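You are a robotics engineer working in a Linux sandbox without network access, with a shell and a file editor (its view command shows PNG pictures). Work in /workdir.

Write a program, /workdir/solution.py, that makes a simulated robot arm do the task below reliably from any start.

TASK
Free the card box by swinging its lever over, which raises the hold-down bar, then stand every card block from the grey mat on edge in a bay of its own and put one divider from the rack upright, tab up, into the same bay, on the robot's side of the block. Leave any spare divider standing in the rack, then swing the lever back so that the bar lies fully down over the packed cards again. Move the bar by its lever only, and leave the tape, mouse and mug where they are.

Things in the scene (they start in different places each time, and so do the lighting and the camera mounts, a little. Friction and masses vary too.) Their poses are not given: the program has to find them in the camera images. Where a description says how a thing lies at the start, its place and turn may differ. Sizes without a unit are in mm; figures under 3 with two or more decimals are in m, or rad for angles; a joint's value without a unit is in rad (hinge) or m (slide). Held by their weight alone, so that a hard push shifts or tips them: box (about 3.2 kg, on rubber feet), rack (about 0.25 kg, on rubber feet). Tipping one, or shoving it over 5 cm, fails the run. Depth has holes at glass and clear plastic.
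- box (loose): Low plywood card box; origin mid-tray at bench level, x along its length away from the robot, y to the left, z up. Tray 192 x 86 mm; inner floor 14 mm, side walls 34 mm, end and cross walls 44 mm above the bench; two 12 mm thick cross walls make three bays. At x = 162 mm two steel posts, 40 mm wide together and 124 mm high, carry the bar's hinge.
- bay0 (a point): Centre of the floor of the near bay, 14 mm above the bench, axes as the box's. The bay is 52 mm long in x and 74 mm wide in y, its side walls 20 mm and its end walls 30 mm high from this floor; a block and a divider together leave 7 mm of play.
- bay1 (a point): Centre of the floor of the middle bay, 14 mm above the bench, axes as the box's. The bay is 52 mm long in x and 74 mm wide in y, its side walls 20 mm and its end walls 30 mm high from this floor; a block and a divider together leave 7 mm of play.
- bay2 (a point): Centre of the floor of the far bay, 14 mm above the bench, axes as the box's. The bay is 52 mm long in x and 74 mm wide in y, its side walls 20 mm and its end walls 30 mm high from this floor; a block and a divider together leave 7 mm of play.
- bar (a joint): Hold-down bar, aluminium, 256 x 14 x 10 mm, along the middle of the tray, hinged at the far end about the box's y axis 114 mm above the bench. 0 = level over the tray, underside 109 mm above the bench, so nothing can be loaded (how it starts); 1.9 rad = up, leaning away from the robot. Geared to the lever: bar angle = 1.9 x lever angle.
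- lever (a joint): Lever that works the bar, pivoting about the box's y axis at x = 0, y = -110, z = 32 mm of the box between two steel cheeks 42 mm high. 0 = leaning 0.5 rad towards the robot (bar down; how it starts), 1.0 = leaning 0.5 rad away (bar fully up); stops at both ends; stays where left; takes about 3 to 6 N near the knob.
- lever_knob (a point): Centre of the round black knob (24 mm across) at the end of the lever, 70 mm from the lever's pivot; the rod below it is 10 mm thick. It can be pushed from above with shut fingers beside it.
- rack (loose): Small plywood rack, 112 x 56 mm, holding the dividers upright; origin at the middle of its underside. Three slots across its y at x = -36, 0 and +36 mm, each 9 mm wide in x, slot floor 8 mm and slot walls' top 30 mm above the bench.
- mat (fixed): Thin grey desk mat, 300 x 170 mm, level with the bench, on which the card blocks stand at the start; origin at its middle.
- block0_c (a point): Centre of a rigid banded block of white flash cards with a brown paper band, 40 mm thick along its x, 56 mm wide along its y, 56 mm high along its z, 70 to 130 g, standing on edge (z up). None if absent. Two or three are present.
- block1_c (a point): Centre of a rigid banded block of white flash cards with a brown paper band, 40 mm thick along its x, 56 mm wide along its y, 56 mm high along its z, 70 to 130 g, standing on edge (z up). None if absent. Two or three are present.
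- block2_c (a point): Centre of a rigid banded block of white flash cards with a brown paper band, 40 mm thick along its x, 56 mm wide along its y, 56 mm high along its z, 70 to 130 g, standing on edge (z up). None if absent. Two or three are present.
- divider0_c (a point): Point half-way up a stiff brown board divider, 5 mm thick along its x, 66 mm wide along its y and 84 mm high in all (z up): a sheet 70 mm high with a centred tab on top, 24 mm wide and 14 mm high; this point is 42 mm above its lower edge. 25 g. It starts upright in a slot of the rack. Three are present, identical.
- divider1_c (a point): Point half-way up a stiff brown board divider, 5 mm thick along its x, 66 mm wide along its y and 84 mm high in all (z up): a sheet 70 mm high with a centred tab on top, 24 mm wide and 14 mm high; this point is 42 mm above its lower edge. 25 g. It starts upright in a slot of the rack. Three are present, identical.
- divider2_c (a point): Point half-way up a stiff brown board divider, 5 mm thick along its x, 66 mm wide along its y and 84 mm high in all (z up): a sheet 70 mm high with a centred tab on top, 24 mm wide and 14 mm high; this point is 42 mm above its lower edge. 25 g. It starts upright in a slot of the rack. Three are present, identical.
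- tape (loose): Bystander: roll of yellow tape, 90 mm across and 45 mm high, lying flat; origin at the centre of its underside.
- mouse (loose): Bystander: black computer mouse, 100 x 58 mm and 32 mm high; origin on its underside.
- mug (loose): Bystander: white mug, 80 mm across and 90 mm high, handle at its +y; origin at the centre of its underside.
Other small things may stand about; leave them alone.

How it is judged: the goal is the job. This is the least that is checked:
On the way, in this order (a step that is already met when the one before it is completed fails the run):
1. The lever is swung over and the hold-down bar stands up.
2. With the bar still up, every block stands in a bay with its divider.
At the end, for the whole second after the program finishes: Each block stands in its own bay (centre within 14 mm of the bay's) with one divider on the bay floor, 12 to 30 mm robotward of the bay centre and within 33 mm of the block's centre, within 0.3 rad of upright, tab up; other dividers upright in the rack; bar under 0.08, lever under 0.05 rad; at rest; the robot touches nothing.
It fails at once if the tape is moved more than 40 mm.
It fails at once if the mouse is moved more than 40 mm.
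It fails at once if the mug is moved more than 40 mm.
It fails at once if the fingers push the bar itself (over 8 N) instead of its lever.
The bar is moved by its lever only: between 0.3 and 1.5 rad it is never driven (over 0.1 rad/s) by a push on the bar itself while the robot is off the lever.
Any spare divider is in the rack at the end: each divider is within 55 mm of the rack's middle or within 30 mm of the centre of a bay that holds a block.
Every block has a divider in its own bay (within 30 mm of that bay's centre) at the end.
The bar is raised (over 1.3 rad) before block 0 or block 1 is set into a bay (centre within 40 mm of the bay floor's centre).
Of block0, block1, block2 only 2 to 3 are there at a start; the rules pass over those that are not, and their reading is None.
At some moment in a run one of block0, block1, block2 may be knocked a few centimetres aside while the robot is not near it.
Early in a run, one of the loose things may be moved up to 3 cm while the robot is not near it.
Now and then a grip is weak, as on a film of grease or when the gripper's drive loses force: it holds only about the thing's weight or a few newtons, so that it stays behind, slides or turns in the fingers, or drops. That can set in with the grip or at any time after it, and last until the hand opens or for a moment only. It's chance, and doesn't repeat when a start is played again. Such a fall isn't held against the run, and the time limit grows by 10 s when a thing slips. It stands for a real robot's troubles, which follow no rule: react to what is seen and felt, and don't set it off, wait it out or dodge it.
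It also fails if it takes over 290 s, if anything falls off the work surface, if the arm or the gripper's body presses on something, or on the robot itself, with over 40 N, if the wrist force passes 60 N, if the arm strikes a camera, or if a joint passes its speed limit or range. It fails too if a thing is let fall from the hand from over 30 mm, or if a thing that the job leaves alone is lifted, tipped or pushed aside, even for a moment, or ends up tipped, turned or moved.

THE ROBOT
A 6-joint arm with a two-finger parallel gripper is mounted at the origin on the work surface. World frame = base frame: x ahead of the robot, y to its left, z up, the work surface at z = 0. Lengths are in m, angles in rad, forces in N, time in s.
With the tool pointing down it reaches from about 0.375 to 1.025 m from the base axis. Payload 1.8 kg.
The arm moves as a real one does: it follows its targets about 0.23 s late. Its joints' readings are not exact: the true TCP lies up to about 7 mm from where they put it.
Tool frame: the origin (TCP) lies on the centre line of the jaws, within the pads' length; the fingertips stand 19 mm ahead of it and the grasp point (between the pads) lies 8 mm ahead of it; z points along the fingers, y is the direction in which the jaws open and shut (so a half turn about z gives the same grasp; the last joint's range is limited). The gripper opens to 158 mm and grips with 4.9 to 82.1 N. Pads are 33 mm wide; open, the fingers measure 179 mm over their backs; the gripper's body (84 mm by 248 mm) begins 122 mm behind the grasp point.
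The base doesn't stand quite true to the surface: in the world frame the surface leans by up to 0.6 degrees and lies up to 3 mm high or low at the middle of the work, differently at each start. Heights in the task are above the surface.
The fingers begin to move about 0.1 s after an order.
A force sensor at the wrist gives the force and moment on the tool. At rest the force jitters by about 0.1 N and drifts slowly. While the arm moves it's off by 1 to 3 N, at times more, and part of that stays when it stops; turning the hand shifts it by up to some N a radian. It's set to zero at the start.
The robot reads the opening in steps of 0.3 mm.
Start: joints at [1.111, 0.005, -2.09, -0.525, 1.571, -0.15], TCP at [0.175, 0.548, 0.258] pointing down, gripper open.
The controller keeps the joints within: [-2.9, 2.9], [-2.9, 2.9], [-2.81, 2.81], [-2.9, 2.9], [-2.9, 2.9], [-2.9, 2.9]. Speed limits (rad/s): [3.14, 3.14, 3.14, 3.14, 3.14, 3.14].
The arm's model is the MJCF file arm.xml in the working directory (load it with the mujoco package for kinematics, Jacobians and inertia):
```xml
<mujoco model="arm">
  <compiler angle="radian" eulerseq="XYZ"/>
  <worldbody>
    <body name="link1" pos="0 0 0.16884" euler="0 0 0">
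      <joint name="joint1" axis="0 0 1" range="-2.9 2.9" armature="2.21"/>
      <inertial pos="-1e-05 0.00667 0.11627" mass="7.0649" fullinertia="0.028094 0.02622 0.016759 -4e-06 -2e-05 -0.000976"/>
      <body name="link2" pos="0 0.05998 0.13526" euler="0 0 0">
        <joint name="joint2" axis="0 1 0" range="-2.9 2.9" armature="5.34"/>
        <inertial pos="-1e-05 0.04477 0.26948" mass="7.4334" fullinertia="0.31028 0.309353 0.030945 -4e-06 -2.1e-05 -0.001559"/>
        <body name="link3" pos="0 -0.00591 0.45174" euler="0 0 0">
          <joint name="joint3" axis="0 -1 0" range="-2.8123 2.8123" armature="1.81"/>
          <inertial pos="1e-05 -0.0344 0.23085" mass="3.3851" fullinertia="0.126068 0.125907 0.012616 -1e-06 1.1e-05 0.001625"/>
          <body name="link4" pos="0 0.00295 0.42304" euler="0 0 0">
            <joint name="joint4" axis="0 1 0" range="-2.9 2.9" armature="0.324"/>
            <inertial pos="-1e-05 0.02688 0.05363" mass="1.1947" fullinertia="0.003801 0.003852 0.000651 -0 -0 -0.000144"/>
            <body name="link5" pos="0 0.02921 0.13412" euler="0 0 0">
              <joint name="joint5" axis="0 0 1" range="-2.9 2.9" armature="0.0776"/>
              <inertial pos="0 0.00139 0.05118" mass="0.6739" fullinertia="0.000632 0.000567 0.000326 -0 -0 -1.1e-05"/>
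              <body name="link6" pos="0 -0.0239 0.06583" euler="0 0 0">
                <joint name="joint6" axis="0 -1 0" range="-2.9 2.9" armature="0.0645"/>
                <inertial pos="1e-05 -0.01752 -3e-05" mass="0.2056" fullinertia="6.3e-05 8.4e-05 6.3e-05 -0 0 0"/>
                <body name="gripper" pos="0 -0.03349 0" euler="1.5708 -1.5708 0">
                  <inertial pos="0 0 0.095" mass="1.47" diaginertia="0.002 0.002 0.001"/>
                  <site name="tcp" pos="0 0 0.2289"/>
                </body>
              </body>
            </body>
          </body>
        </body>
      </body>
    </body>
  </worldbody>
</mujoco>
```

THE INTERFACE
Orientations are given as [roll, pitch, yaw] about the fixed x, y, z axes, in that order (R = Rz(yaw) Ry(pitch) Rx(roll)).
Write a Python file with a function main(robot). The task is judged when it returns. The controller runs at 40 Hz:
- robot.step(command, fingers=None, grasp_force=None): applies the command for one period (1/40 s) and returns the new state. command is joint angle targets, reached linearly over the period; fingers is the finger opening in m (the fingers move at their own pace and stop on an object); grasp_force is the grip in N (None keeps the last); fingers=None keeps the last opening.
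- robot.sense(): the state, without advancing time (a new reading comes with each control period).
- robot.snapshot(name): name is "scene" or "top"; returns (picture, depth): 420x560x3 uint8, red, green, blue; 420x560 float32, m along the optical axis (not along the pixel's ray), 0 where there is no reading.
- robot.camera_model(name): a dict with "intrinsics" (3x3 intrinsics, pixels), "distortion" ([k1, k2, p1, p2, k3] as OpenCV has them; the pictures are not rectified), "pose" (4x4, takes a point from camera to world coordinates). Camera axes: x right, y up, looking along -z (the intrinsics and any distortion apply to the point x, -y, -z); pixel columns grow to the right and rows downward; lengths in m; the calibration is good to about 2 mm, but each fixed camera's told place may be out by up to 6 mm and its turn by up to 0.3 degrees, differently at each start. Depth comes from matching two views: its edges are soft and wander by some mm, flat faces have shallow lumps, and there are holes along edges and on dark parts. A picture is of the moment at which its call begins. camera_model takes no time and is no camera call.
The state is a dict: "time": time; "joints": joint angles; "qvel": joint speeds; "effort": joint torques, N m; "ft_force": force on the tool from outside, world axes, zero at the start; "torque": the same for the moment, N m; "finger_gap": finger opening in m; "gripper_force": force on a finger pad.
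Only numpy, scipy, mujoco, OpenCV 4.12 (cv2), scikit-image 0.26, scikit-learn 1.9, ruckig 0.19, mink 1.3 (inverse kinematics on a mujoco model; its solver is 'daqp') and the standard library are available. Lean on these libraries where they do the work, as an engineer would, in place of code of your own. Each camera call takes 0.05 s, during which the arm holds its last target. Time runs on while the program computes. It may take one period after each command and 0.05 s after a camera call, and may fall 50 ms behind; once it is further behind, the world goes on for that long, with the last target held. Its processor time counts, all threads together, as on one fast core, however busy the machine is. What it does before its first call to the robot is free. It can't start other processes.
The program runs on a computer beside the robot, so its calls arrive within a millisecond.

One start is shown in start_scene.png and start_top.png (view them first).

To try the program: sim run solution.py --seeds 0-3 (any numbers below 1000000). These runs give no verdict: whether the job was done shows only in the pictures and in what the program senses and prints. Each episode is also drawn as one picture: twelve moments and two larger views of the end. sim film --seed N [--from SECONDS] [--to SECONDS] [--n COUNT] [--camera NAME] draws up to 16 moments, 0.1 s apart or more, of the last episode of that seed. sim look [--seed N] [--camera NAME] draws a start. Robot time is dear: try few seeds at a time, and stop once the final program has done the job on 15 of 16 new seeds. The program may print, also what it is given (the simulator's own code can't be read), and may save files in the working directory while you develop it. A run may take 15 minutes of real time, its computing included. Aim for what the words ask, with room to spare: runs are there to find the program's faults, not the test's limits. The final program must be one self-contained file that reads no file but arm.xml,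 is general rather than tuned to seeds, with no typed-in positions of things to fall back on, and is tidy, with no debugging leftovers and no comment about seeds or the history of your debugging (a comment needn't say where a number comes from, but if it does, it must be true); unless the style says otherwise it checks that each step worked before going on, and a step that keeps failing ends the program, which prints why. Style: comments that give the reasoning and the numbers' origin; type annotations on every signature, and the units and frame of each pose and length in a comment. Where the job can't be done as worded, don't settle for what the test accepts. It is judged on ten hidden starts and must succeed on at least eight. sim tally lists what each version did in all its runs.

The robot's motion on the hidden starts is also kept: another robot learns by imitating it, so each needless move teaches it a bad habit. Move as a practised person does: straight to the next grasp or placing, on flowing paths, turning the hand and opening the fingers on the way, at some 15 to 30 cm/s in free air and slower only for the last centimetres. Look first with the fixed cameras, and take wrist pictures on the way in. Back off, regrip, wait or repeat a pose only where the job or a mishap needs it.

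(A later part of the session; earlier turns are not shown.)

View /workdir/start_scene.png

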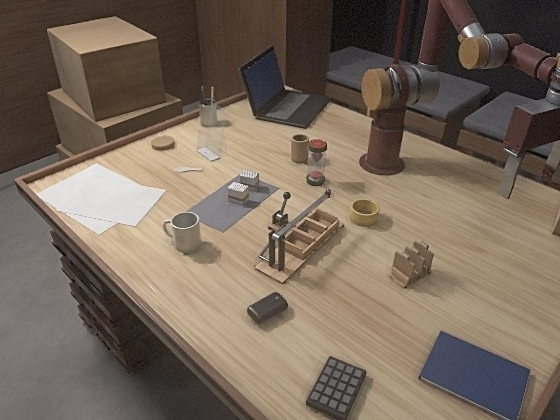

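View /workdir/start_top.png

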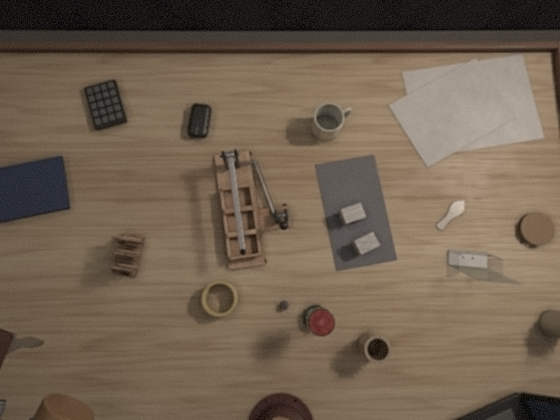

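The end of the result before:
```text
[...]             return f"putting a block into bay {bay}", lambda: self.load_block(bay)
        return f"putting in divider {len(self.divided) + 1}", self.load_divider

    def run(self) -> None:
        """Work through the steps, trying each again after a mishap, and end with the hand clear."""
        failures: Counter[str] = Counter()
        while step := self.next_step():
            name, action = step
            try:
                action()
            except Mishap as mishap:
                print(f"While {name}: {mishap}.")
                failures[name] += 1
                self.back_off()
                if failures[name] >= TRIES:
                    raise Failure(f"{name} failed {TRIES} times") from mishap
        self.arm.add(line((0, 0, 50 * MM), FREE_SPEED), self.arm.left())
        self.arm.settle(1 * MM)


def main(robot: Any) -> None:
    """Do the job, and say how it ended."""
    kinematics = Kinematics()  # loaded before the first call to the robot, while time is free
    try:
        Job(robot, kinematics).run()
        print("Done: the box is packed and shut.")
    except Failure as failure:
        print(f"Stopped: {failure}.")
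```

```bash
cd /workdir && sed -n 260,500p dev/p3.py
```

```bash
cd /workdir && sed -n 500,708p dev/p3.py; cat dev/rec.py; cat dev/v.py dev/v4.py; ls runs/s203
```

```bash
cd /workdir && sed -n 1,420p dev/p1.py
```

```text
    def check_box(self, views: Sequence[View]) -> None:
        """Make sure that what was put into the box stands there."""
        for bay, pose in list(self.divided.items()):
            if divider_votes(views, self.box.pose @ pose, in_rack=False)[0] < -VOTES:
                del self.divided[bay]
                self.lost.append((DIVIDER, apply(self.box.pose, pose[:3, 3])))
                raise Mishap(f"no divider is to be seen standing in bay {bay}")
        for bay in self.waiting():
            pose = self.box.pose @ self.packed[bay]
            top = over_block(pose)
            off = views[0].heights(top) - top[..., 2]
            if (off < 0.1).all() and (abs(off) > 8 * MM).sum() > 3:  # any higher, and the arm is in the way
                del self.packed[bay]
                self.lost.append((BLOCK, pose[:3, 3]))
                raise Mishap(f"the block in bay {bay} is not standing on its floor")

    def check_load(self, view: View, least: float) -> None:
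        """Look whether the load has slid or turned between the pads by more than this (m), and note how it now sits."""
        load, tool = self.load, self.calibration.tool(view.joints)
        pose = tool @ load.grip
        screens = [(finger_shape(load.width), tool), *self.screens()]
        if load.doubtful:
            seen = find_in_hand(view, load.shape, pose, tool, screens)
            load.grip, load.doubtful = np.linalg.inv(tool) @ seen, False
            self.arm.tick()
            return
        edges = Edges(view, BANDED_BLOCK if load.shape is BLOCK else DIVIDER, pose, screens)
        # A load slides down and swings about the jaws' axis; it hardly moves sideways.
        pads = planar(*apply(np.linalg.inv(load.grip), (0, 0, 7 * MM)))
        edges.points = edges.points - pads[:3, 3]
        seen = fit([edges], pose @ pads, {2: 22 * MM, 3 + int(abs(load.grip[1, :3]).argmax()): 0.25}, 31)
        gain = mean_support([edges], seen) - mean_support([edges], pose @ pads)
        change = np.linalg.inv(pose) @ seen @ np.linalg.inv(pads)
        if gain > 0.1 and np.linalg.norm(change[:3, 3]) > least and change[2, 3] < least:
            load.grip = load.grip @ change

    # ---- moving about

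    def hand_points(self, opening: float) -> Array:
        """Points (tool frame, m) outlining the hand at an opening (m), and its load."""
        parts = [outline(HAND_BODY), outline(finger_shape(opening))]
        if self.load:
            parts.append(apply(self.load.grip, outline(self.load.shape)))
        return np.vstack(parts)

    def safe_heights(self, places: Array) -> Array:
        """Lowest TCP height (m, bench) at each place with hand and load clear of everything below."""
        gap = self.load.width if self.load else max(self.arm.opening or 0, self.arm.state["finger_gap"])
        points = self.hand_points(gap)
        tips = points[points[:, 2] == FINGERTIP]
        points = np.vstack([points, tips * (1, 0.5, 1), tips * (1, 0, 1)])  # nothing may pass between the fingers
        points = np.array([apply(tool_pose(place), points) for place in places[::2]])
        room = np.minimum(self.relief(MARGIN).room(points), self.leeway.room(points))
        return places[:, 2] - np.repeat(room, 2)[:len(places)] + CLEARANCE

    def set_off(self, goal: Array, gently: float = 6 * MM) -> None:
        """Plan a rise, gentle at first (m), and a level move to above the goal as soon as obstacles allow."""
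        arm = self.arm
        start, begin = arm.plan[-1], arm.left()
        level = line((goal - start) * (1, 1, 0, 1, 1), FREE_SPEED)
        needed = self.safe_heights(start + level)
        arch = 10 * MM if self.load else 22 * MM  # room to round the corners; less with a load, which could drop
        climb = max(needed.max(), goal[2]) + arch - start[2]
        if climb <= arch:  # already high enough: glide there
            arm.add(line(np.r_[goal[:2] - start[:2], climb, goal[3:] - start[3:]], FREE_SPEED), begin)
            return
        # Joint friction makes the hand veer by some mm if it shoots up from rest, so it eases off first.
        gently = min(gently, climb)
        eased = arm.add(line((0, 0, gently), 0.8 * NEAR_SPEED), begin)
        arm.add(line((0, 0, climb - gently), FREE_SPEED), eased - 6)
        needed[np.linalg.norm(level * (1, 1, 0, 0.04, 0.04), axis=1) < 1 * MM] = 0  # still in line with the start
        wait = np.searchsorted(arm.plan[begin + 1:, 2], needed) - np.arange(len(level))
        arm.add(level, begin + max(wait.max(), 0))

    def come_down(self, goal: Array, slow: float, speed: float) -> None:
        """Plan the descent to the goal, the last stretch (m) at a low speed (m/s), correcting the aim first."""
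        arm = self.arm
        arm.add(line((goal - arm.plan[-1]) * (1, 1, 0, 1, 1), FREE_SPEED))
        drop = arm.plan[-1, 2] - goal[2]
        slow = min(slow, drop)
        fast, creep = -line((0, 0, drop - slow), FREE_SPEED), -line((0, 0, slow), speed)
        needed = self.safe_heights(arm.plan)
        allowed = np.searchsorted(-fast[:, 2], arm.plan[:, 2] - needed)  # periods of descent at each moment
        aside = np.linalg.norm((arm.plan - goal) * (1, 1, 0, 0.04, 0.04), axis=1) > 1 * MM
        wait = (np.arange(len(needed)) - allowed)[aside].max(initial=0)
        arm.add(creep, max(arm.add(fast, wait) - 7, wait))  # the overlap keeps the hand from pausing in between

    def approach(self, goal: Callable[[], Array], opening: float, slow: float,
                 update: Callable[[list[View]], None] = lambda views: None, wary: bool = False) -> bool:
        """Go to a place that depends on what is seen, looking on the way; False if the hand meets something.

        The last stretch (m) is slow enough to stop if a fingertip lands on the thing. If wary, it
        may be shifted until the hand is near, so the scene camera looks once more on the way down.
        """
        arm = self.arm
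        self.set_off(goal())
        start = arm.plan[0]
        arm.run(until=24, stop=lambda: bool(np.linalg.norm(arm.plan[0, :2] - start[:2]) > 10 * MM))
        arm.opening = opening  # now that the fingers are clear of the last thing
        for periods in (65, 24) if self.hand_doubt else (24,):  # twice while the hand is yet to be found
            arm.run(until=periods)
            update(self.look())
        self.come_down(goal(), slow, NEAR_SPEED)
        if wary:
            arm.run(until=int((arm.plan[:, 2] < arm.plan[-1, 2] + slow).sum()) + 10)
            update([arm.snapshot(self.cameras["scene"])])
            if np.linalg.norm((goal() - arm.plan[-1]) * (1, 1, 1, 0.03, 0)) > 4 * MM:
                arm.brake()
                self.set_off(goal())
                self.come_down(goal(), slow, NEAR_SPEED)
        arm.run(until=30)
        if arm.settle(2.5 * MM, stop=arm.feeler(7)):
            return True
        arm.halt()
        return False

    def grip(self, width: float, squeeze: float, over: float = 1.5 * MM) -> list[View]:
        """Shut the fingers with a force (N) on something of this width (m); returns the pictures taken meanwhile.

        If they stop wider by more than so much (m), it sits askew between the pads.
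        """
        self.arm.opening, self.arm.squeeze = 0.0, squeeze
        views = self.look()
        for _ in range(30):
            if self.arm.state["gripper_force"] > 0.9 * squeeze:
                break
            self.arm.tick()
        if not self.holds(width, over):
            raise Mishap(f"the fingers shut to {self.arm.state['finger_gap'] / MM:.0f} mm, not {width / MM:.0f} mm")
        return views

    def holds(self, width: float, over: float = 6 * MM) -> bool:
        """Whether the finger opening matches this width (m), being at most so much (m) over it."""
        return -min(4 * MM, width / 2) < self.arm.state["finger_gap"] - width < over

    def take(self, shape: Shape, width: float, pose: Array, release: float) -> None:
        """Note that the thing which stood at a pose (bench) is now in the hand, and watch over the grip."""
        grip = np.linalg.inv(self.arm.tool()) @ pose
        # The jaws centre it, and square it to the pads.
        axis = grip[:3, int(abs(grip[1, :3]).argmax())]
        centre = apply(grip, (0, 0, shape.parts[:, 1, 2].max() / 2))
        grip = rigid(np.cross(axis * np.sign(axis[1]), (0, 1, 0)), centre * (1, 0, 1)) @ rigid(shift=-centre) @ grip
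        self.load = Load(shape, width, grip, self.arm.plan[-1].copy(), release)
        self.arm.watch = self.watch_grip

    def watch_grip(self) -> None:
        """Raise a Mishap if the load has gone, or if the grip fails while it can still be set back."""
        arm, load = self.arm, self.load
        if not self.holds(load.width):
            self.lost.append((load.shape, arm.place()[:3]))
            arm.opening, arm.watch, self.load = load.release, None, None
            raise Mishap("the load has slipped from the fingers")
        if arm.state["gripper_force"] < 0.5 * arm.squeeze and np.linalg.norm(arm.plan[0] - load.source) < 18 * MM:
            arm.watch = None
            arm.brake()
            arm.add(line(load.source - arm.plan[-1], 0.7 * NEAR_SPEED), arm.left())
            arm.settle(1.5 * MM, stop=arm.feeler(5))
            arm.halt()
            self.lost.append((load.shape, load.source[:3]))
            self.let_go()
            raise Mishap("the grip went weak, so the load was set back")

    def let_go(self) -> None:
        """Open the fingers, taking pictures meanwhile."""
        arm, load = self.arm, self.load
        arm.opening, arm.watch, self.load = load.release, None, None
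        self.look()
        for _ in range(20):
            if arm.state["finger_gap"] > load.width + 6 * MM:
                break
            arm.tick()

    def place_for(self, pose: Array) -> Array:
        """The hand's place that puts the load at a pose (bench)."""
        return place_of(pose @ np.linalg.inv(self.load.grip))

    def lower(self, entry: Array, seat: Array, rim: float) -> Array | None:
        """Lower the load in line with the entry pose, and once past the rim (m above the floor) into the seat.

        Both poses (bench) are those of the load on the floor. If it meets something on the way,
        returns where (x, y from the tool's axis; bench axes, m).
        """
        arm = self.arm
        goal = self.place_for(entry) + (0, 0, 0.5 * MM, 0, 0)  # a hair short, so that nothing is under load at release
        slow = rim + 8 * MM
        # The lagging arm hits a wall with up to 1 N per mm/s, unless the load gives, as a divider does.
        self.come_down(goal, slow, NEAR_SPEED * (1.1 if self.load.width == DIVIDER_THICKNESS else 0.8))
        past_rim = int(np.argmax(arm.plan[:, 2] < goal[2] + rim - 5 * MM))
        arm.add(line(self.place_for(seat) - self.place_for(entry), 0.02), past_rim)
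        # The wrist reading is only quiet once the arm has slowed down.
        quiet = arm.left() - int(np.argmax(arm.plan[:, 2] < goal[2] + slow - 14 * MM))
        if arm.run(until=quiet, stop=arm.feeler(7)) and arm.settle(0.7 * MM, stop=arm.feeler(4)):
            return None
        contact, push = arm.contact(arm.place()[2] - (arm.tool() @ self.load.grip)[2, 3]), arm.push()[:3]
        arm.halt()
        drop = arm.plan[0, 2] - goal[2]
        if 2 * MM < drop < rim - 5 * MM and np.linalg.norm(push[:2]) > push[2]:  # it only rubs on a wall: give way
            arm.add(line(np.r_[push[:2] / np.linalg.norm(push[:2]) * 0.7 * MM, -drop], NEAR_SPEED))
            arm.run(until=arm.left() - 10, stop=arm.feeler(12))
            if arm.settle(0.7 * MM, stop=arm.feeler(5)):
                return None
            arm.halt()
        return contact

    def deliver(self, aim: Callable[[], tuple[Array, Array]], rim: float, lowest_wall: float, gently: float = 6 * MM,
                update: Callable[[list[View], int], None] = lambda views, attempt: None) -> Array:
        """Carry the load to the (entry, seat) poses that aim() gives, and let it go; returns its pose (bench).

        The rim and the lowest wall that it could land on are heights (m) above the seat's floor; the
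        first stretch (m) of the lift is gentle. update() gets the latest pictures at each attempt.
        """
        arm, load, shift = self.arm, self.load, np.zeros(3)
        self.set_off(self.place_for(aim()[0]), gently)
        update(self.views, 0)
        for attempt in range(TRIES + 1):
            arm.run(until=30)
            views = self.look()
            # This look was seen to err by up to 7 mm for a block, and by more for a divider, which
            # hardly stands out from the wood. So it has its full say only once something is amiss.
            if attempt or load.doubtful or load.shape is BLOCK:
                self.check_load(views[1], 4 * MM if attempt else 9 * MM)
            self.follow(self.box, views)
            if attempt:
                update(views, attempt)
            entry, seat = (pose @ rigid(shift=shift) for pose in aim())
            contact = self.lower(entry, seat, rim)
            pose = arm.tool() @ load.grip
            height = pose[2, 3] - seat[2, 3]
            x, y = np.zeros(2) if contact is None else contact @ seat[:2, :2]
            thin = load.width == DIVIDER_THICKNESS
            on_side_wall = thin and INSIDE < height < lowest_wall + 9 * MM and abs(y) > 15 * MM
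            # A load that has slid hangs lower, so it meets the floor early.
            landed = height < lowest_wall - 3 * MM and not on_side_wall
            if landed or (attempt > 1 and height < lowest_wall + 5 * MM):
                self.let_go()
                return rigid(shift=-seat[:3, :3] @ shift) @ pose  # the sidesteps only made up for an error
            # It stands on a wall: move away from where it pushed back. A divider is too thin for that
            # to tell along x; in a bay the height says whether it met the block or the end wall, and
            # at the rack both sides are tried in turn.
            if on_side_wall:
                shift[1] -= np.sign(y) * 3 * MM
```

```text
                shift[1] -= np.sign(y) * 3 * MM
            elif height < rim + 20 * MM:  # any higher there is no wall, and the wrist reading has drifted
                if load.shape is BLOCK:
                    shift[0] -= np.sign(x) * 3 * MM
                elif rim == BLOCK_HEIGHT:
                    shift[0] += 1.5 * MM if height < 40 * MM else -2 * MM
                else:
                    shift[0] = (-1) ** attempt * (1 + attempt // 2) * 2.5 * MM
            arm.add(line((0, 0, max(rim - height, 0) + 8 * MM), 2 * NEAR_SPEED))
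            arm.settle(2 * MM)
        raise Failure("the load will not go down into its place")

    # ---- the steps

    def swing(self, end: float) -> None:
        """Straddle the knob and push it along its arc to the stop at this lever angle (rad).

        The jaws lie along the box, which keeps the long housing out of the bar's sweep.
        """
        arm, first, opening, standoff = self.arm, self.lever, 46 * MM, 9 * MM
        sign = 1 if end else -1

        def place(lever: float, back: float = 0.0) -> Array:
            # While the knob climbs, a pad that rubbed on it would jam it, so the pad climbs faster
            # than the ball's skin. It ends 7 mm below the centre; from 11 mm on it would meet the rod.
            bite = np.interp(abs(lever - end), (0.5, 1), (7 * MM, 16 * MM))
            tcp = knob_centre(lever) + (sign * (opening / 2 - KNOB_RADIUS - back), 0, FINGERTIP - bite)
            return np.r_[apply(self.box.pose, tcp), yaw_of(self.box.pose) + np.pi / 2, 0]

        def update(views: list[View]) -> None:
            self.follow(self.box, views)
            self.check_box(views)

        if not self.approach(lambda: place(first, standoff), opening, 30 * MM, update, wary=not self.packed):
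            raise Mishap("the fingers met something beside the knob")
        if not self.packed:  # the box may still be shifted with the fingers at the knob
            self.follow(self.box, [arm.snapshot(self.cameras["scene"])])
            if np.linalg.norm((place(first, standoff) - arm.plan[-1])[:3]) > 6 * MM:
                raise Mishap("the box has been moved")
        sweep = max(abs(end - first) - 0.07, 0.01)
        angles = first + sign * sweep * progress(sweep * LEVER_LENGTH, 0.06)
        arm.add(line(place(first) - place(first, standoff), NEAR_SPEED))
        arm.add(np.array([place(angle) for angle in angles]) - place(first), 7)
        arm.add(line(place(end + sign * 0.12) - place(angles[-1]), 0.02), arm.left() - 6)  # feel for the stop
        jammed, stopped = arm.feeler(22), arm.feeler(9)  # N; the lever itself takes up to 6
        if not (arm.run(until=26, stop=jammed) and arm.settle(0.5 * MM, stop=stopped)):
            arm.halt()
        short = sign * (place(end) - arm.place())[:3] @ self.box.pose[:3, 0]
        arm.add(line(place(end, standoff) - arm.plan[-1], NEAR_SPEED))  # so that the pad cannot drag it back up
        self.lever = self.measure_lever(self.look())
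        if short > 3 * MM or abs(self.lever - end) > 0.12:
            self.lever = float(np.clip(self.lever, 0.03, 0.97))
            raise Mishap("the lever has not reached its stop")
        self.lever, self.box.shape = end, BOX_OPEN if end else BOX_SHUT

    def block_grasp(self, block: Thing) -> tuple[Grasp, int]:
        """The best way to take a standing block that leaves the fingers room, and its rank (0 is best)."""
        relief = self.relief(3 * MM, without=block)
        choices = [Grasp(block, crosswise, bite, spare * MM) for bite in (BLOCK_BITE, BLOCK_BITE / 2)
                   for crosswise in (False, True) for spare in (24, 16, 10)]
        for rank, grasp in enumerate(choices):
            if relief.room(apply(tool_pose(grasp.place()), outline(finger_shape(grasp.opening)))) > 0:
                return grasp, rank
        raise Failure("a block stands where the fingers cannot get around it")

    def free_spot(self, near: Array) -> Array:
        """The pose (bench) of the blocks' first place on the mat that is nearest to a point (m) among the clearest."""
        for margin in (55 * MM, 30 * MM):  # with room for the open fingers, or at least for the block
            relief = self.relief(margin)
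            spots = [spot for spot in self.spots if relief.room(spot[None, :3, 3]) > -10 * MM]
            if spots:
                return min(spots, key=lambda spot: np.linalg.norm(spot[:2, 3] - near[:2]))
        raise Failure("there is no clear spot on the mat")

    def take_block(self, block: Thing) -> Grasp:
        """Go to a standing block and grip it; returns how."""
        grasp = self.block_grasp(block)[0]

        def update(views: list[View]) -> None:
            nonlocal grasp
            self.follow_blocks(views)
            self.arm.tick()
            block.measure(views, self.screens())
            grasp = self.block_grasp(block)[0]
            self.arm.opening = grasp.opening

        on_mat = block.pose[2, 3] == 0
        try:
            if not self.approach(lambda: grasp.place(), grasp.opening, BLOCK_BITE + 8 * MM, update, wary=on_mat):
                raise Mishap("the fingers met something on the way down to the block")
            self.grip(grasp.width, 25)
        except Mishap:
            if block in self.blocks:
                self.lose(block)
            raise
        yaw = self.arm.plan[-1, 3] - np.pi / 2 * grasp.crosswise
        block.refit()
        self.blocks.remove(block)
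        self.take(BLOCK, grasp.width, planar(*block.pose[:3, 3], yaw), grasp.width + 20 * MM)
        return grasp

    def on_bay_floor(self, pose: Array) -> Array:
        """The pose in the box's frame of a thing that was let go at this pose (bench) over a bay's floor."""
        return planar(*apply(np.linalg.inv(self.box.pose), pose[:3, 3])[:2], BAY_FLOOR)

    def load_block(self, bay: int) -> None:
        """Carry a block into the bay and stand it by the far wall.

        A block that can only be taken crosswise is first moved to a clear spot on the mat.
        """
        def aim() -> tuple[Array, Array]:
            # It enters in the middle, since joint friction can make the hand veer by 2 or 3 mm.
            return tuple(self.box.pose @ planar(BAY_X[bay] + x, 0, BAY_FLOOR) for x in (0, BLOCK_SEAT))

        def update(views: list[View], attempt: int) -> None:
            if not attempt:
                self.follow(self.box, views)
                self.follow_rack(views)

        self.follow_blocks(self.views)
        # The least cramped goes first, and among equals the nearest to the robot.
        block = min(self.blocks, key=lambda block: (max(self.block_grasp(block)[1], 1), block.pose[0, 3]))
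        if self.take_block(block).crosswise:
            yaw = yaw_of(self.arm.tool() @ self.load.grip)
            seat = planar(*self.free_spot(block.pose[:3, 3])[:3, 3], np.pi * round(yaw / np.pi))
            self.deliver(lambda: (seat, seat), 0.0, 20 * MM)
            self.blocks.append(Thing(BLOCK, seat, BLOCK_BAND, 0.18))
            raise Mishap("the block was hemmed in, so it was moved to a clear spot")
        pose = self.deliver(aim, BAY_WALL_TOP - BAY_FLOOR, SIDE_WALL_TOP - BAY_FLOOR, update=update)
        self.packed[bay] = self.on_bay_floor(pose)

    def reseat_block(self, bay: int) -> None:
        """Lift the bay's block just off the floor and move it back to the far wall."""
        arm, pose = self.arm, self.packed.pop(bay)
        block = Thing(BLOCK, self.box.pose @ pose, PACKED_BAND, 0.08)
        self.blocks.append(block)
        self.take_block(block)
        seat = self.box.pose @ planar(BAY_X[bay] + BLOCK_SEAT, 0, BAY_FLOOR)
        arm.add(line((0, 0, 3 * MM), NEAR_SPEED))
        arm.add(line((self.place_for(seat) - arm.plan[0]) * (1, 1, 0, 1, 0), NEAR_SPEED / 2), 4)
        arm.add(line((0, 0, -2.5 * MM), NEAR_SPEED), arm.left() - 4)
        arm.run(until=arm.left() - 14, stop=arm.feeler(15))  # it may rub on the near wall at first
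        if not arm.settle(0.7 * MM, stop=arm.feeler(6)):
            arm.halt()
        self.packed[bay] = self.on_bay_floor(arm.tool() @ self.load.grip)
        self.let_go()
        if self.cramped(bay):
            raise Mishap("the block will not move to the far wall")

    def load_divider(self) -> None:
        """Take a divider from the rack, and stand it on the robot's side of a block that has none."""
        if not self.leans:
            raise Failure("no divider is left in the rack")
        arm, slot, earlier = self.arm, max(self.leans), self.views

        def tab(which: int) -> float:
            # Where its top is along the rack's x (m).
            return apply(leaning(which, self.leans[which]), (0, 0, DIVIDER_HEIGHT))[0]

        def grasp(x: float) -> Array:
            tcp = apply(self.rack.pose, (x, 0, SLOT_FLOOR + DIVIDER_HEIGHT - DIVIDER_BITE + FINGERTIP))
            return np.r_[tcp, yaw_of(self.rack.pose) + np.pi / 2, 0]

        def straddle() -> Array:
            # Over the tab, but aside if the neighbour leans into the near finger's way.
            narrowed = SLOT_PITCH - (tab(slot) - tab(slot - 1)) if slot - 1 in self.leans else 0
            return grasp(tab(slot) + np.clip(narrowed / 2, 0, 7 * MM))

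        def update(views: list[View]) -> None:
            self.follow_rack(views)
            self.measure_leans([*earlier, *views])

        if not self.approach(straddle, 26 * MM, DIVIDER_BITE + 8 * MM, update):
            raise Mishap("the fingers met something on the way down to the divider")
        if np.linalg.norm(grasp(SLOT_X[slot]) - arm.plan[-1]) > 2 * MM:  # stand it up before the pads force it to
            arm.add(line(grasp(SLOT_X[slot]) - arm.plan[-1], NEAR_SPEED))
            arm.settle(1.5 * MM)
        views = self.grip(DIVIDER_THICKNESS, 15)
        self.rack.refit()
        self.follow_packed(views)
        self.check_box(views)
        if all(self.cramped(bay) for bay in self.waiting()):
            raise Mishap("a block has been knocked into the divider's gap")
        del self.leans[slot]
        self.take(DIVIDER, DIVIDER_THICKNESS, self.rack.pose @ leaning(slot, 0), 28 * MM)
        self.seat_divider(SLOT_WALL_TOP - SLOT_FLOOR + 4 * MM)

    def seat_divider(self, gently: float) -> None:
        """Draw the held divider out gently for this far (m), and stand it in the farthest gap that is free."""
        bay = min(self.waiting(), key=self.cramped)

        def aim() -> tuple[Array, Array]:
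            # It passes the block's top edge well clear, and the lower end wall hugging the block.
            touching = self.face(bay) - DIVIDER_THICKNESS / 2
            return tuple(self.box.pose @ planar(touching - gap, 0, BAY_FLOOR) for gap in (4.5 * MM, 1.8 * MM))

        def update(views: list[View], attempt: int) -> None:
            if attempt:
                self.follow_packed(views)
                if self.cramped(bay) or attempt == TRIES - 1:
                    self.rack_divider()
                    raise Mishap("the divider does not go into its gap, so it was put back")

        pose = self.deliver(aim, BLOCK_HEIGHT, SIDE_WALL_TOP - BAY_FLOOR, gently, update)
        if pose[2, 3] > BAY_FLOOR + INSIDE:
            self.lost.append((DIVIDER, pose[:3, 3]))
            raise Mishap("the divider was not felt to go right down")
        self.divided[bay] = self.on_bay_floor(pose)


_main=main
def main(robot):
    import pickle,time,os,builtins
    class R:
        log=[];shots=[];t=0
        def sense(s): return robot.sense()
        def camera_model(s,n): return robot.camera_model(n)
        def snapshot(s,n):
            st=robot.sense(); r=robot.snapshot(n); s.shots.append((n,st,r)); return r
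        def step(s,q,fingers=None,grasp_force=None):
            st=robot.step(q,fingers=fingers,grasp_force=grasp_force); s.log.append((q,fingers,st)); s.t=st['time']; return st
    r=R(); lines=[]
    def pr(*a):
        lines.append(f'{r.t:6.2f} '+' '.join(str(round(float(x),3)) if isinstance(x,(float,np.floating)) else str(x) for x in a))
    np.set_printoptions(precision=2,suppress=True,linewidth=200)
    globals()['print']=pr
    fits=[]; _fit=fit
    def fit2(es,pose,spans,steps=11):
        p=_fit(es,pose,spans,steps)
        if steps>3:
            for e in es:
                fits.append(dict(t=r.t,cam=e.view.camera.name,campose=e.view.camera.pose,scale=e.view.camera.depth_scale,pic=id(e.view),points=e.points,across=e.across,w=e.weight,p0=pose,p=p,spans=spans,n=e.nshape,shot=e.view.idx))
        return p
    globals()['fit']=fit2
    _vi=View.__init__; _ei=Edges.__init__
    def vi(s,*a): _vi(s,*a); s.idx=len(r.shots)-1
    def ei(s,v,sh,*a): _ei(s,v,sh,*a); s.nshape=len(sh.parts)
    View.__init__=vi; Edges.__init__=ei
    try: _main(r)
    finally:
        builtins.print('\n'.join(lines))
        if 1:
            d=f'/workdir/runs/{time.time():.2f}'; os.makedirs(d)
            pickle.dump(dict(fits=fits,log=r.log,lines=lines,cams={n:robot.camera_model(n) for n in CAMERAS}),open(d+'/log.pkl','wb'))
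            for k in range(0,len(r.shots),30): pickle.dump(r.shots[k:k+30],open(d+f'/shots{k:03d}.pkl','wb'))
        w=[(s['time'],s['gripper_force']) for q,f,s in r.log if f==0 and abs(s['finger_gap']-.005)<.002 or f==0 and abs(s['finger_gap']-.056)<.0015]
        w=[x for x in w if x[1]<9]
        if len(w)>6: builtins.print('weak force:',' '.join(f'{t:.2f}:{f:.1f}' for t,f in w[::3]))
from ov import loadrun
import sol; from sol import *
np.set_printoptions(precision=2,suppress=True)
def views_at(d,S,t):
    V=[]
    for n in CAMERAS:
        x=min((x for x in S if x[0]==n),key=lambda x:abs(x[1]['time']-t)); f=min((f for f in d['fits'] if f['cam']==n),key=lambda f:abs(f['t']-t))
        c=Camera(n,d['cams'][n]); c.pose=f['campose']; c.depth_scale=f['scale']; V.append(View(c,*x[2],x[1]['joints']))
    return V
if __name__=='__main__':
  for s,ts,nb in (('5',(27.0,32.8,35.45,36.2),2),('2',(35.2,37.1,47.1),3),('4',(30,36.1,42.2,47),3)):
    d,S=loadrun(s); box=[f for f in d['fits'] if f['n']==10][-1]['p']; rack=[f for f in d['fits'] if f['n']==13][-1]['p']
    for t in ts:
        V=views_at(d,S,t); print('==',s,t)
        for bay in range(nb): print('bay',bay,end=' '); divider_votes(V,box@planar(BAY_X[bay]-.0205,0,BAY_FLOOR),False)
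        if (s,t) in(('5',35.45),('2',37.1),('4',47)):
          for k in range(3): print('slot',k,end=' '); divider_votes(V,rack@leaning(k,0),True)
import os,time,sys; os.chdir('/workdir')
from ov import loadrun
import sol; from sol import *
np.set_printoptions(precision=2,suppress=True); sol.print=lambda *a:None
def job(s):
    d,S=loadrun(s)
    class R:
        def sense(_): return S[0][1]
        def camera_model(_,n): return d['cams'][n]
        def snapshot(_,n): return [x for x in S if x[0]==n][0][2]
    j=Job(R(),Kinematics()); j.lever=1; j.box.shape=BOX_OPEN
    j.arm.plan=np.array([[.5,.2,.17,1.57,0]]); q=j.arm.targets
    for k in np.linspace(0,1,10): q=j.calibration.joints(tool_pose(j.arm.place()*(1-k)+k*j.arm.plan[0]),q,j.arm.errors)
    j.arm.targets=q
    return j
if __name__=='__main__':
  for s in ('27','24','29','30'):
    j=job(s); j.packed={b:planar(BAY_X[b],0,BAY_FLOOR) for b in range(2)}; j.blocks=[]; del j.leans[2]
    print(s,'rack',j.rack.pose[:2,3],round(yaw_of(j.rack.pose),2),'box',j.box.pose[:2,3]); wide=j.relief(15*MM)
    seat=j.rack.pose@leaning(2,0)
    for flip in (0,np.pi):
        print(' end',flip>0,np.array([j.arm_room(np.r_[seat[:2,3],.06,yaw_of(seat)-flip*np.sign(yaw_of(seat)),t],wide,.08)*1e3 for t in (-1.2,-1,-.8,-.6,.6,.8,1,1.2)]))
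    p=(j.rack.pose[:2,3]+j.box.pose[:2,3])/2
    for yaw in (-1.5,-.75,0,.75,1.5): print(' pick',yaw,np.array([j.arm_room(np.r_[p,.03,yaw,t],wide,.08)*1e3 for t in (-.8,-.55,-.3,0,.3,.55,.8)]))
log.pkl
shots000.pkl
```

```text
"""Pack the card box: lever over, blocks and dividers into the bays, lever back.

Frames. Lengths are in m, angles in rad, forces in N; a "pose" is a 4x4 matrix that takes points
from a thing's own frame to the bench frame.
  world: the robot's base frame, as the joint readings and camera_model tell it.
  bench: z = 0 on the work surface and z along its normal, x and y as the top camera sees them.
         It lies within about a centimetre of the world frame. All planning is done in it.

The told camera poses and joint readings are together out by 10 mm or more, while a divider has
about 3 mm to spare on each side. So the program keeps estimating those errors from the outline of
its own hand in both cameras. Depth only says roughly where things are; the exact poses come from
fitting the things' edges to the colour pictures.
"""
from __future__ import annotations

import functools
import itertools
from collections import Counter
from dataclasses import dataclass
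from typing import Any, Callable, Iterable, Iterator, NamedTuple, Sequence

import cv2
import mujoco
import numpy as np
import ruckig

Array = np.ndarray
MM = 1e-3
CAMERAS = ("top", "scene")
cv2.setNumThreads(1)  # all threads count against the clock, so more of them gain nothing


class Failure(Exception):
    """A step that cannot be completed; the text says why."""


# ---------------------------------------------------------------------------------- geometry

def rigid(turn: Sequence[float] = (0, 0, 0), shift: Sequence[float] = (0, 0, 0)) -> Array:
    """4x4 transform from a rotation vector (rad) and a shift (m)."""
    matrix = np.eye(4)
    matrix[:3, :3] = cv2.Rodrigues(np.array(turn, float))[0]
    matrix[:3, 3] = shift
    return matrix


def planar(x: float, y: float, z: float, yaw: float = 0.0) -> Array:
    """Pose of an upright thing at (x, y, z) (m), turned by yaw (rad) about z."""
    return rigid((0, 0, yaw), (x, y, z))


def swung(turn: Sequence[float], height: float) -> Array:
    """4x4 transform that turns a thing by a rotation vector (rad) about the point at this height (m) on its z axis."""
    return rigid(turn, (0, 0, height)) @ planar(0, 0, -height)


def apply(pose: Array, points: Any) -> Array:
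    """Points (m) carried from the pose's own frame into its parent frame."""
    return np.asarray(points, float) @ pose[:3, :3].T + pose[:3, 3]


def yaw_of(pose: Array) -> float:
    """Heading (rad) of the pose's x axis in its parent frame."""
    return float(np.arctan2(pose[1, 0], pose[0, 0]))


def half_turn(angle: float) -> float:
    """The angle (rad) folded into [-pi/2, pi/2), for things that look alike after half a turn."""
    return (angle + np.pi / 2) % np.pi - np.pi / 2


def cuboid(x0: float, x1: float, y0: float, y1: float, z0: float, z1: float) -> Array:
    """Lower and upper corner (2x3, m) of a cuboid whose faces are given in mm."""
    return np.array([[x0, y0, z0], [x1, y1, z1]]) * MM


class Shape:
    """A thing as a union of cuboids in its own frame (m), with its outer edges cut into pieces."""

    SAMPLES = 5  # points along each piece, averaged to beat the picture noise

    def __init__(self, parts: Iterable[Array], piece: float = 25 * MM) -> None:
        self.parts = np.array(list(parts))
        self.corners = np.array([list(itertools.product(*part.T)) for part in self.parts])
        points, normals = [], []
        for part, along, (i, j) in itertools.product(self.parts, range(3), np.ndindex(2, 2)):
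            a, b = (along + 1) % 3, (along + 2) % 3
            start, end = part[0, along] + 2 * MM, part[1, along] - 2 * MM  # corners are blurred
            if end - start < 8 * MM:
                continue
            count = int(np.ceil((end - start) / piece))
            line = np.zeros((count * self.SAMPLES, 3))
            line[:, along] = np.linspace(start, end, len(line))
            line[:, a], line[:, b] = part[i, a], part[j, b]
            points.extend(line.reshape(count, self.SAMPLES, 3))
            normals.extend([(np.eye(3)[a] * (2 * i - 1), np.eye(3)[b] * (2 * j - 1))] * count)
        points, normals = np.array(points), np.array(normals)
        # An edge that another part covers or continues is no edge of the whole.
        outer = np.ones(len(points), bool)
        for signs in ((1, -1), (-1, 1), (1, 1)):
            probe = (points + 0.2 * MM * (np.array(signs) @ normals)[:, None])[:, :, None]
            inside = ((probe > self.parts[:, 0]) & (probe < self.parts[:, 1])).all(3)
            outer &= inside.sum((1, 2)) < 2
        self.points, self.normals = points[outer], normals[outer]

    def moved(self, change: Array) -> Shape:
        """The same shape in another frame, whose axes are a permutation of its own."""
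        return Shape(np.sort(apply(change, self.parts), axis=1), piece=18 * MM)

    def blocks_sight(self, points: Array, eye: Array) -> Array:
        """Which of the points (n x 3) the shape hides from the eye; both in its own frame (m)."""
        ray = (eye - points)[:, None]
        low = (self.parts[:, 0] + 0.1 * MM - points[:, None]) / ray
        high = (self.parts[:, 1] - 0.1 * MM - points[:, None]) / ray
        enter, leave = np.minimum(low, high).max(2), np.maximum(low, high).min(2)
        return (np.maximum(enter, 0) < leave).any(1)


Screen = tuple[Shape, Array]  # a shape and its pose (bench), as something that may hide others

# Sizes are the task's, unless a comment says that they were measured in the pictures.
BAY_X = (-64 * MM, 0.0, 64 * MM)  # bay centres along the box
BAY_LENGTH, BAY_WIDTH = 52 * MM, 74 * MM
BAY_FLOOR, SIDE_WALL_TOP, BAY_WALL_TOP = 14 * MM, 34 * MM, 44 * MM  # above the bench
SLOT_PITCH = 36 * MM
SLOT_X = (-SLOT_PITCH, 0.0, SLOT_PITCH)  # slot centres along the rack
SLOT_FLOOR, SLOT_WALL_TOP = 8 * MM, 30 * MM  # above the bench
BLOCK_HEIGHT, BLOCK_WIDTH, BLOCK_THICKNESS = 56 * MM, 56 * MM, 40 * MM
DIVIDER_HEIGHT, DIVIDER_WIDTH, DIVIDER_THICKNESS = 84 * MM, 66 * MM, 5 * MM
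LEVER_PIVOT = np.array([0, -110, 32]) * MM  # box frame
LEVER_LENGTH, KNOB_RADIUS, LEVER_LEAN = 70 * MM, 12 * MM, 0.5
BAR_HINGE = np.array([162, 0, 114]) * MM  # box frame
BAR_LENGTH, BAR_UP = 256 * MM, 1.9
FINGERTIP, GRASP_POINT = 19 * MM, 8 * MM  # ahead of the TCP

# The base plate and the posts' cross-section were measured in the pictures.
BOX_PARTS = [cuboid(-119, 200, -49, 49, 0, 7), cuboid(-96, 96, -43, 43, 7, 14),
             cuboid(-96, 96, -43, -37, 14, 34), cuboid(-96, 96, 37, 43, 14, 34),
             *(cuboid(x0, x1, -37, 37, 14, 44) for x0, x1 in ((-96, -90), (-38, -26), (26, 38), (90, 96))),
             cuboid(151, 173, -20, -13, 7, 124), cuboid(151, 173, 13, 20, 7, 124)]
BOX_OPEN = Shape(BOX_PARTS)
BOX_SHUT = Shape(BOX_PARTS + [cuboid(-80, 150, -7, 7, 109, 119)])  # the bar's plain stretch
# Blocks and dividers have their origin in the middle of their underside.
BLOCK = Shape([cuboid(-20, 20, -28, 28, 0, 56)], piece=20 * MM)
# From the side the paper band (located in the pictures) would pass for the block's own edges, so
# this variant includes it, standing a little proud.
BANDED_BLOCK = Shape([*BLOCK.parts, cuboid(-20.3, 20.3, -28.3, 28.3, 17, 29)], piece=20 * MM)
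DIVIDER = Shape([cuboid(-2.5, 2.5, -33, 33, 0, 70), cuboid(-2.5, 2.5, -12, 12, 70, 84)], piece=18 * MM)
DIVIDER_TOP = Shape([cuboid(-2.5, 2.5, -33, 33, 30, 70), DIVIDER.parts[1]], piece=12 * MM)  # above a bay's walls
# The gripper's housing in the tool frame: sized in the pictures, and placed along z by touching
# the bench with the fingertips.
HOUSING = Shape([cuboid(-25, 25, -123.5, 123.5, -229, -132.5)], piece=35 * MM)
# The thickness of the rack's slot walls is an estimate from the pictures.
RACK_BODY = Shape([cuboid(-56, 56, -28, 28, 2, 8),
                   *(cuboid(side - 2.5, side + 2.5, -28, 28, 8, 30) + (x, 0, 0) for x in SLOT_X for side in (-7, 7))],
                  piece=18 * MM)
FULL_RACK = Shape([*RACK_BODY.parts, *(part + (x, 0, SLOT_FLOOR) for x in SLOT_X for part in DIVIDER.parts)],
                  piece=18 * MM)


# ----------------------------------------------------------------------------------- cameras

class Camera:
    """A fixed camera: its lens, its told pose (world) and its estimated pose (bench)."""

    def __init__(self, name: str, model: dict[str, Array]) -> None:
        self.name = name
        self.matrix, self.distortion = model["intrinsics"], model["distortion"]
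        self.told = model["pose"] @ np.diag([1.0, -1, -1, 1])  # in OpenCV's camera axes
        self.pose = self.told
        self.depth_scale = 1.0
        # The rays vary smoothly, so every 20th is solved for and the rest are interpolated.
        grid = np.stack(np.meshgrid(np.arange(0, 561, 20.0), np.arange(0, 421, 20.0)), -1)
        coarse = cv2.undistortPoints(grid.reshape(-1, 1, 2), self.matrix, self.distortion).reshape(grid.shape)
        pixels = np.stack(np.meshgrid(np.arange(560), np.arange(420)), -1)
        self.rays = np.dstack([sample(coarse.astype(np.float32), pixels / 20), np.ones((420, 560), np.float32)])

    def project(self, points: Array, pose: Array | None = None) -> tuple[Array, Array]:
        """Pixels and depths (m) of bench points, seen from the estimated or from a given pose."""
        pose = self.pose if pose is None else pose
        local = (points - pose[:3, 3]) @ pose[:3, :3]
        x, y = local[..., 0] / local[..., 2], local[..., 1] / local[..., 2]
        k1, k2, p1, p2, k3 = self.distortion
        r2 = x * x + y * y
        radial = 1 + r2 * (k1 + r2 * (k2 + r2 * k3))
        u = x * radial + 2 * p1 * x * y + p2 * (r2 + 2 * x * x)
        v = y * radial + 2 * p2 * x * y + p1 * (r2 + 2 * y * y)
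        return np.stack([u, v], -1) * np.diag(self.matrix)[:2] + self.matrix[:2, 2], local[..., 2]


def sample(image: Array, pixels: Array, mode: int = cv2.INTER_LINEAR) -> Array:
    """Image values at an n x m x 2 array of pixels; zero outside the image."""
    return cv2.remap(image, pixels.astype(np.float32), None, mode)


class View:
    """One picture with its depth, and the joint readings of the same moment."""

    def __init__(self, camera: Camera, picture: Array, depth: Array, joints: Array) -> None:
        self.camera, self.joints = camera, joints
        self.picture = picture.astype(np.float32)
        self.depth = cv2.medianBlur(depth, 3)  # closes pinholes and calms the noise

    def behind(self, points: Array) -> Array:
        """How far (m) the surface seen lies behind each bench point (n x m x 3); NaN at holes."""
        pixels, depth = self.camera.project(points)
        seen = sample(self.depth, pixels, cv2.INTER_NEAREST) * self.camera.depth_scale
        return np.where(seen > 0, seen - depth, np.nan)

    def heights(self, points: Array) -> Array:
        """Height (m, bench) of the surface seen in line with each bench point; NaN at holes."""
        pixels, depth = self.camera.project(points)
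        seen = sample(self.depth, pixels, cv2.INTER_NEAREST) * self.camera.depth_scale
        eye = self.camera.pose[2, 3]
        return np.where(seen > 0, eye + (points[..., 2] - eye) * seen / depth, np.nan)

    def brownness(self, points: Array) -> float:
        """Median (red - blue) / (red + blue) at the bench points (n x 3): near 0 for white and grey."""
        colour = sample(self.picture, self.camera.project(points[None])[0])[0]
        return float(np.median((colour[:, 0] - colour[:, 2]) / (colour[:, 0] + colour[:, 2] + 1)))

    def lumps(self) -> Array:
        """For each pixel, by how much (m) the depth shows the bare bench around it too high."""
        pose = self.camera.pose
        heights = (self.camera.rays @ pose[2, :3]) * self.depth * self.camera.depth_scale + pose[2, 3]
        bare = (abs(heights) < 7 * MM).astype(float)
        return cv2.GaussianBlur(heights * bare, (0, 0), 7) / np.maximum(cv2.GaussianBlur(bare, (0, 0), 7), 0.1)

    def cloud(self, stride: int = 1) -> Array:
        """The depth picture as bench points (n x 3, m)."""
        depth = self.depth[::stride, ::stride]
        local = self.camera.rays[::stride, ::stride][depth > 0] * depth[depth > 0, None]
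        return apply(self.camera.pose, local * self.camera.depth_scale)


# ------------------------------------------------------------------- rough search in the depth

def search(views: Sequence[View], shape: Shape, centre: Array, reach: Sequence[float], yaws: Array,
           band: tuple[float, float], count: int = 1) -> list[tuple[Array, float]]:
    """Best poses of an upright shape within reach (x, y; m) of a centre (bench), with scores up to 1.

    What is seen within the band of heights (m, bench) must match the shape's silhouette, and
    just around it the camera must see lower. Anything higher is in the way and says nothing.
    """
    cell = 3 * MM
    tall = shape.corners[(shape.parts[:, 1, 2] + centre[2] > band[0]) & (shape.parts[:, 0, 2] + centre[2] < band[1])]
    rise = np.clip(tall[..., 2:] + centre[2], *band) - band[0]
    radius = int((np.linalg.norm(tall[..., :2], axis=2).max() + rise.max()) / cell) + 6
    xs, ys = (centre[k] + cell * np.arange(-n - radius, n + radius + 1)
              for k, n in enumerate(np.ceil(np.array(reach) / cell).astype(int)))
    plane = np.stack([*np.meshgrid(xs, ys), np.full((len(ys), len(xs)), band[0])], -1)
    scores, seen = np.zeros((2, len(yaws), len(ys) - 2 * radius, len(xs) - 2 * radius), np.float32)
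    for view in views:
        height = np.nan_to_num(view.heights(plane), nan=np.inf)
        clear = (height < band[1]).astype(np.float32)
        evidence = clear * np.clip((height - band[0]) / (8 * MM), -1, 1).astype(np.float32)
        sight = centre - view.camera.pose[:3, 3]
        for k, yaw in enumerate(yaws):
            outlines = apply(planar(0, 0, 0, yaw), tall)[..., :2] - rise * sight[:2] / sight[2]
            inside = np.zeros((2 * radius + 1,) * 2, np.uint8)
            for outline in np.round((outlines / cell + radius) * 16).astype(np.int32):
                cv2.fillConvexPoly(inside, cv2.convexHull(outline), 1, shift=4)
            around = cv2.dilate(inside, np.ones((7, 7), np.uint8)) - inside
            template = (inside / inside.sum() - around / around.sum()).astype(np.float32) / 2
            scores[k] += cv2.matchTemplate(evidence, template, cv2.TM_CCORR)
            seen[k] += cv2.matchTemplate(clear, abs(template), cv2.TM_CCORR) if len(views) > 1 else 1
    scores /= np.maximum(seen, 1)  # one clear view is as good as two
    found = []
    for _ in range(count):
        k, row, column = np.unravel_index(scores.argmax(), scores.shape)
        pose = planar(xs[column + radius], ys[row + radius], centre[2], yaws[k])
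        found.append((pose, float(scores[k, row, column])))
        scores[:, max(row - 11, 0):row + 12, max(column - 11, 0):column + 12] = -1
    return found


# ---------------------------------------------------------- exact fit to the picture's edges

class Edges:
    """A shape's visible edge pieces in one view, with the picture's contrast across each."""

    OFFSETS = np.arange(-9, 9.01, 0.25)  # px, across the edge
    NOISE = 0.35  # px, about the scatter of matched pieces around a good fit

    def __init__(self, view: View, shape: Shape, pose: Array, screens: Sequence[Screen] = ()) -> None:
        """The pose is the shape's rough one (bench); screens are other things that may hide it."""
        self.view, camera = view, view.camera
        points = apply(pose, shape.points)
        visible = ~(view.behind(points) < -22 * MM).any(1)
        for screen, place in [(shape, pose), *screens]:
            inverse = np.linalg.inv(place)
            eye = apply(inverse, camera.pose[:3, 3])
            hidden = screen.blocks_sight(apply(inverse, points[:, ::2]).reshape(-1, 3), eye)
            visible &= ~hidden.reshape(len(points), -1).any(1)
        pixels = camera.project(points)[0]
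        along = pixels[:, -1] - pixels[:, 0]
        length = np.linalg.norm(along, axis=1)
        visible &= (length > 2) & ((pixels > 9) & (pixels < (550, 410))).all((1, 2))
        self.points = shape.points[visible].mean(1)  # own frame
        self.pixels = pixels[visible].mean(1)
        self.across = along[visible, ::-1] * (1, -1) / length[visible, None]
        self.contrast = np.zeros((len(self.points), len(self.OFFSETS)))
        if visible.any():
            steps = np.r_[self.OFFSETS[:4] - 1, self.OFFSETS, self.OFFSETS[-4:] + 1]
            scan = pixels[visible][:, :, None] + steps[:, None] * self.across[:, None, None]
            colour = sample(view.picture, scan.reshape(len(scan), -1, 2)).reshape(*scan.shape[:3], 3).mean(1)
            self.contrast = np.linalg.norm(colour[:, 7:-1] - colour[:, 1:-7], axis=2)  # over 1.5 px
        self.found = np.zeros(len(self.points))
        self.weight = np.zeros(len(self.points))

    def offsets(self, pose: Array, camera_pose: Array | None = None) -> Array:
        """Where (px, across each piece) the edges would lie with the shape at this pose."""
        pixels = self.view.camera.project(apply(pose, self.points), camera_pose)[0]
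        return ((pixels - self.pixels) * self.across).sum(1)

    def support(self, offsets: Array) -> Array:
        """Total contrast for each row of offsets, saturated so that no few bright edges decide."""
        index = np.clip(np.rint((offsets - self.OFFSETS[0]) * 4).astype(int), 0, len(self.OFFSETS) - 1)
        return (self.contrast / (self.contrast + 25))[np.arange(len(self.points)), index].sum(-1)

    def match(self, offsets: Array) -> None:
        """Pair each piece with the contrast peak within 1.25 px of the given offset, if there is one."""
        inner = self.contrast[:, 1:-1]
        before, after = self.contrast[:, :-2], self.contrast[:, 2:]
        distance = self.OFFSETS[1:-1] - offsets[:, None]
        peaks = inner * (inner > before) * (inner >= after) * (abs(distance) < 1.25)
        best = np.arange(len(peaks)), (peaks * np.exp(-distance ** 2 / 2)).argmax(1)
        bend = np.minimum(before[best] - 2 * inner[best] + after[best], -1e-6)
        self.found = self.OFFSETS[1:-1][best[1]] + np.clip((before[best] - after[best]) / bend / 8, -0.2, 0.2)
        self.weight = peaks[best] / (peaks[best] + 20) / self.NOISE

    def misfit(self, pose: Array, camera_pose: Array | None = None) -> Array:
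        """Distance of each piece from its matched edge, in standard deviations."""
        return (self.offsets(pose, camera_pose) - self.found) * self.weight


def slopes(function: Callable[[Array], Array], size: int) -> tuple[Array, Array]:
    """Value and Jacobian of a function at zero, by forward differences."""
    value = function(np.zeros(size))
    return value, np.column_stack([(function(step) - value) / 1e-5 for step in np.eye(size) * 1e-5])


def robust_step(misfit: Array, jacobian: Array, prior: Array) -> tuple[Array, Array]:
    """Least-squares step with Cauchy weights under a prior information matrix, and its information."""
    weight = np.ones(len(misfit))
    for _ in range(5):
        information = prior + (jacobian.T * weight) @ jacobian
        step = -np.linalg.solve(information, jacobian.T @ (weight * misfit))
        weight = 1 / (1 + (misfit + jacobian @ step) ** 2 / 2)
    return step, information


def nudged(pose: Array, axes: Sequence[int], step: Array) -> Array:
    """The pose moved in its own frame; axes 0 to 2 are shifts (m), 3 to 5 turns (rad)."""
    twist = np.zeros(6)
    twist[list(axes)] = step
    return pose @ rigid(twist[3:], twist[:3])


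def fit(edge_sets: Sequence[Edges], pose: Array, spans: dict[int, float], steps: int = 11) -> Array:
    """The pose (bench) that lays the edges on the pictures', within the span (m or rad) of each axis.

    A grid search comes first, since thin walls offer several parallel edges to settle on.
    """
    axes, reach = list(spans), np.array(list(spans.values()))
    grid = np.stack(np.meshgrid(*[np.linspace(-1, 1, steps)] * len(axes)), -1).reshape(-1, len(axes))
    linear = [slopes(lambda step: edges.offsets(nudged(pose, axes, step)), len(axes)) for edges in edge_sets]
    support = sum(edges.support(value + (grid * reach) @ jacobian.T)
                  for edges, (value, jacobian) in zip(edge_sets, linear))
    step = grid[np.argmax(support - 0.3 * (grid ** 2).sum(1))] * reach
    for _ in range(3):
        misfits, jacobians = [], []
        for edges, (value, jacobian) in zip(edge_sets, linear):
            edges.match(value + jacobian @ step)
            misfits.append((value + jacobian @ step - edges.found) * edges.weight)
            jacobians.append(jacobian * edges.weight[:, None])
        step = step + robust_step(np.concatenate(misfits), np.vstack(jacobians), np.diag(reach ** -2.0))[0]
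    return nudged(pose, axes, step)


# ------------------------------------------------------------------------------- calibration

class Kinematics:
    """The arm's nominal kinematics in the world frame."""

    def __init__(self) -> None:
        self.model = mujoco.MjModel.from_xml_path("arm.xml")
        self.data = mujoco.MjData(self.model)

    def forward(self, joints: Array) -> Array:
        """Tool pose (world) at the joint angles."""
        self.data.qpos[:] = joints
        mujoco.mj_kinematics(self.model, self.data)
        pose = np.eye(4)
        pose[:3, :3], pose[:3, 3] = self.data.site_xmat[0].reshape(3, 3), self.data.site_xpos[0]
        return pose

    def inverse(self, pose: Array, joints: Array) -> Array:
        """Joint angles for a tool pose (world), by Newton steps from nearby angles."""
        jacobian = np.zeros((6, 6))
        for _ in range(3):
            now = self.forward(joints)
            mujoco.mj_comPos(self.model, self.data)
            mujoco.mj_jacSite(self.model, self.data, jacobian[:3], jacobian[3:], 0)
            turn = 0.5 * np.cross(now[:3, :3].T, pose[:3, :3].T).sum(0)
            joints = joints + np.linalg.solve(jacobian, np.r_[pose[:3, 3] - now[:3, 3], turn])
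        return joints


class Calibration:
    """Kalman estimate of the errors in the camera poses, the joint readings and the bench's lie."""

    TOP, SCENE, JOINTS, BENCH, DEPTH, SLACK = (slice(0, 6), slice(6, 12), slice(12, 18), slice(18, 21),
                                               slice(21, 23), slice(23, 26))
    # Standard deviations: about half of the task's limits for a camera's turn and place, for joint
    # offsets that add up to the TCP's error, and for the bench's lean and height; then the depth
    # scale, seen to vary by about 0.5 %, and the hand's shift (m) that all these do not explain.
    SPREAD = np.r_[[0.0025] * 3, [3 * MM] * 3, [0.0025] * 3, [3 * MM] * 3, 0.003, 0.005, 0.006, 0.004, 0.003, 0.003,
                   0.007, 0.007, 7 * MM, 0.005, 0.005, [0.7 * MM] * 3]
```

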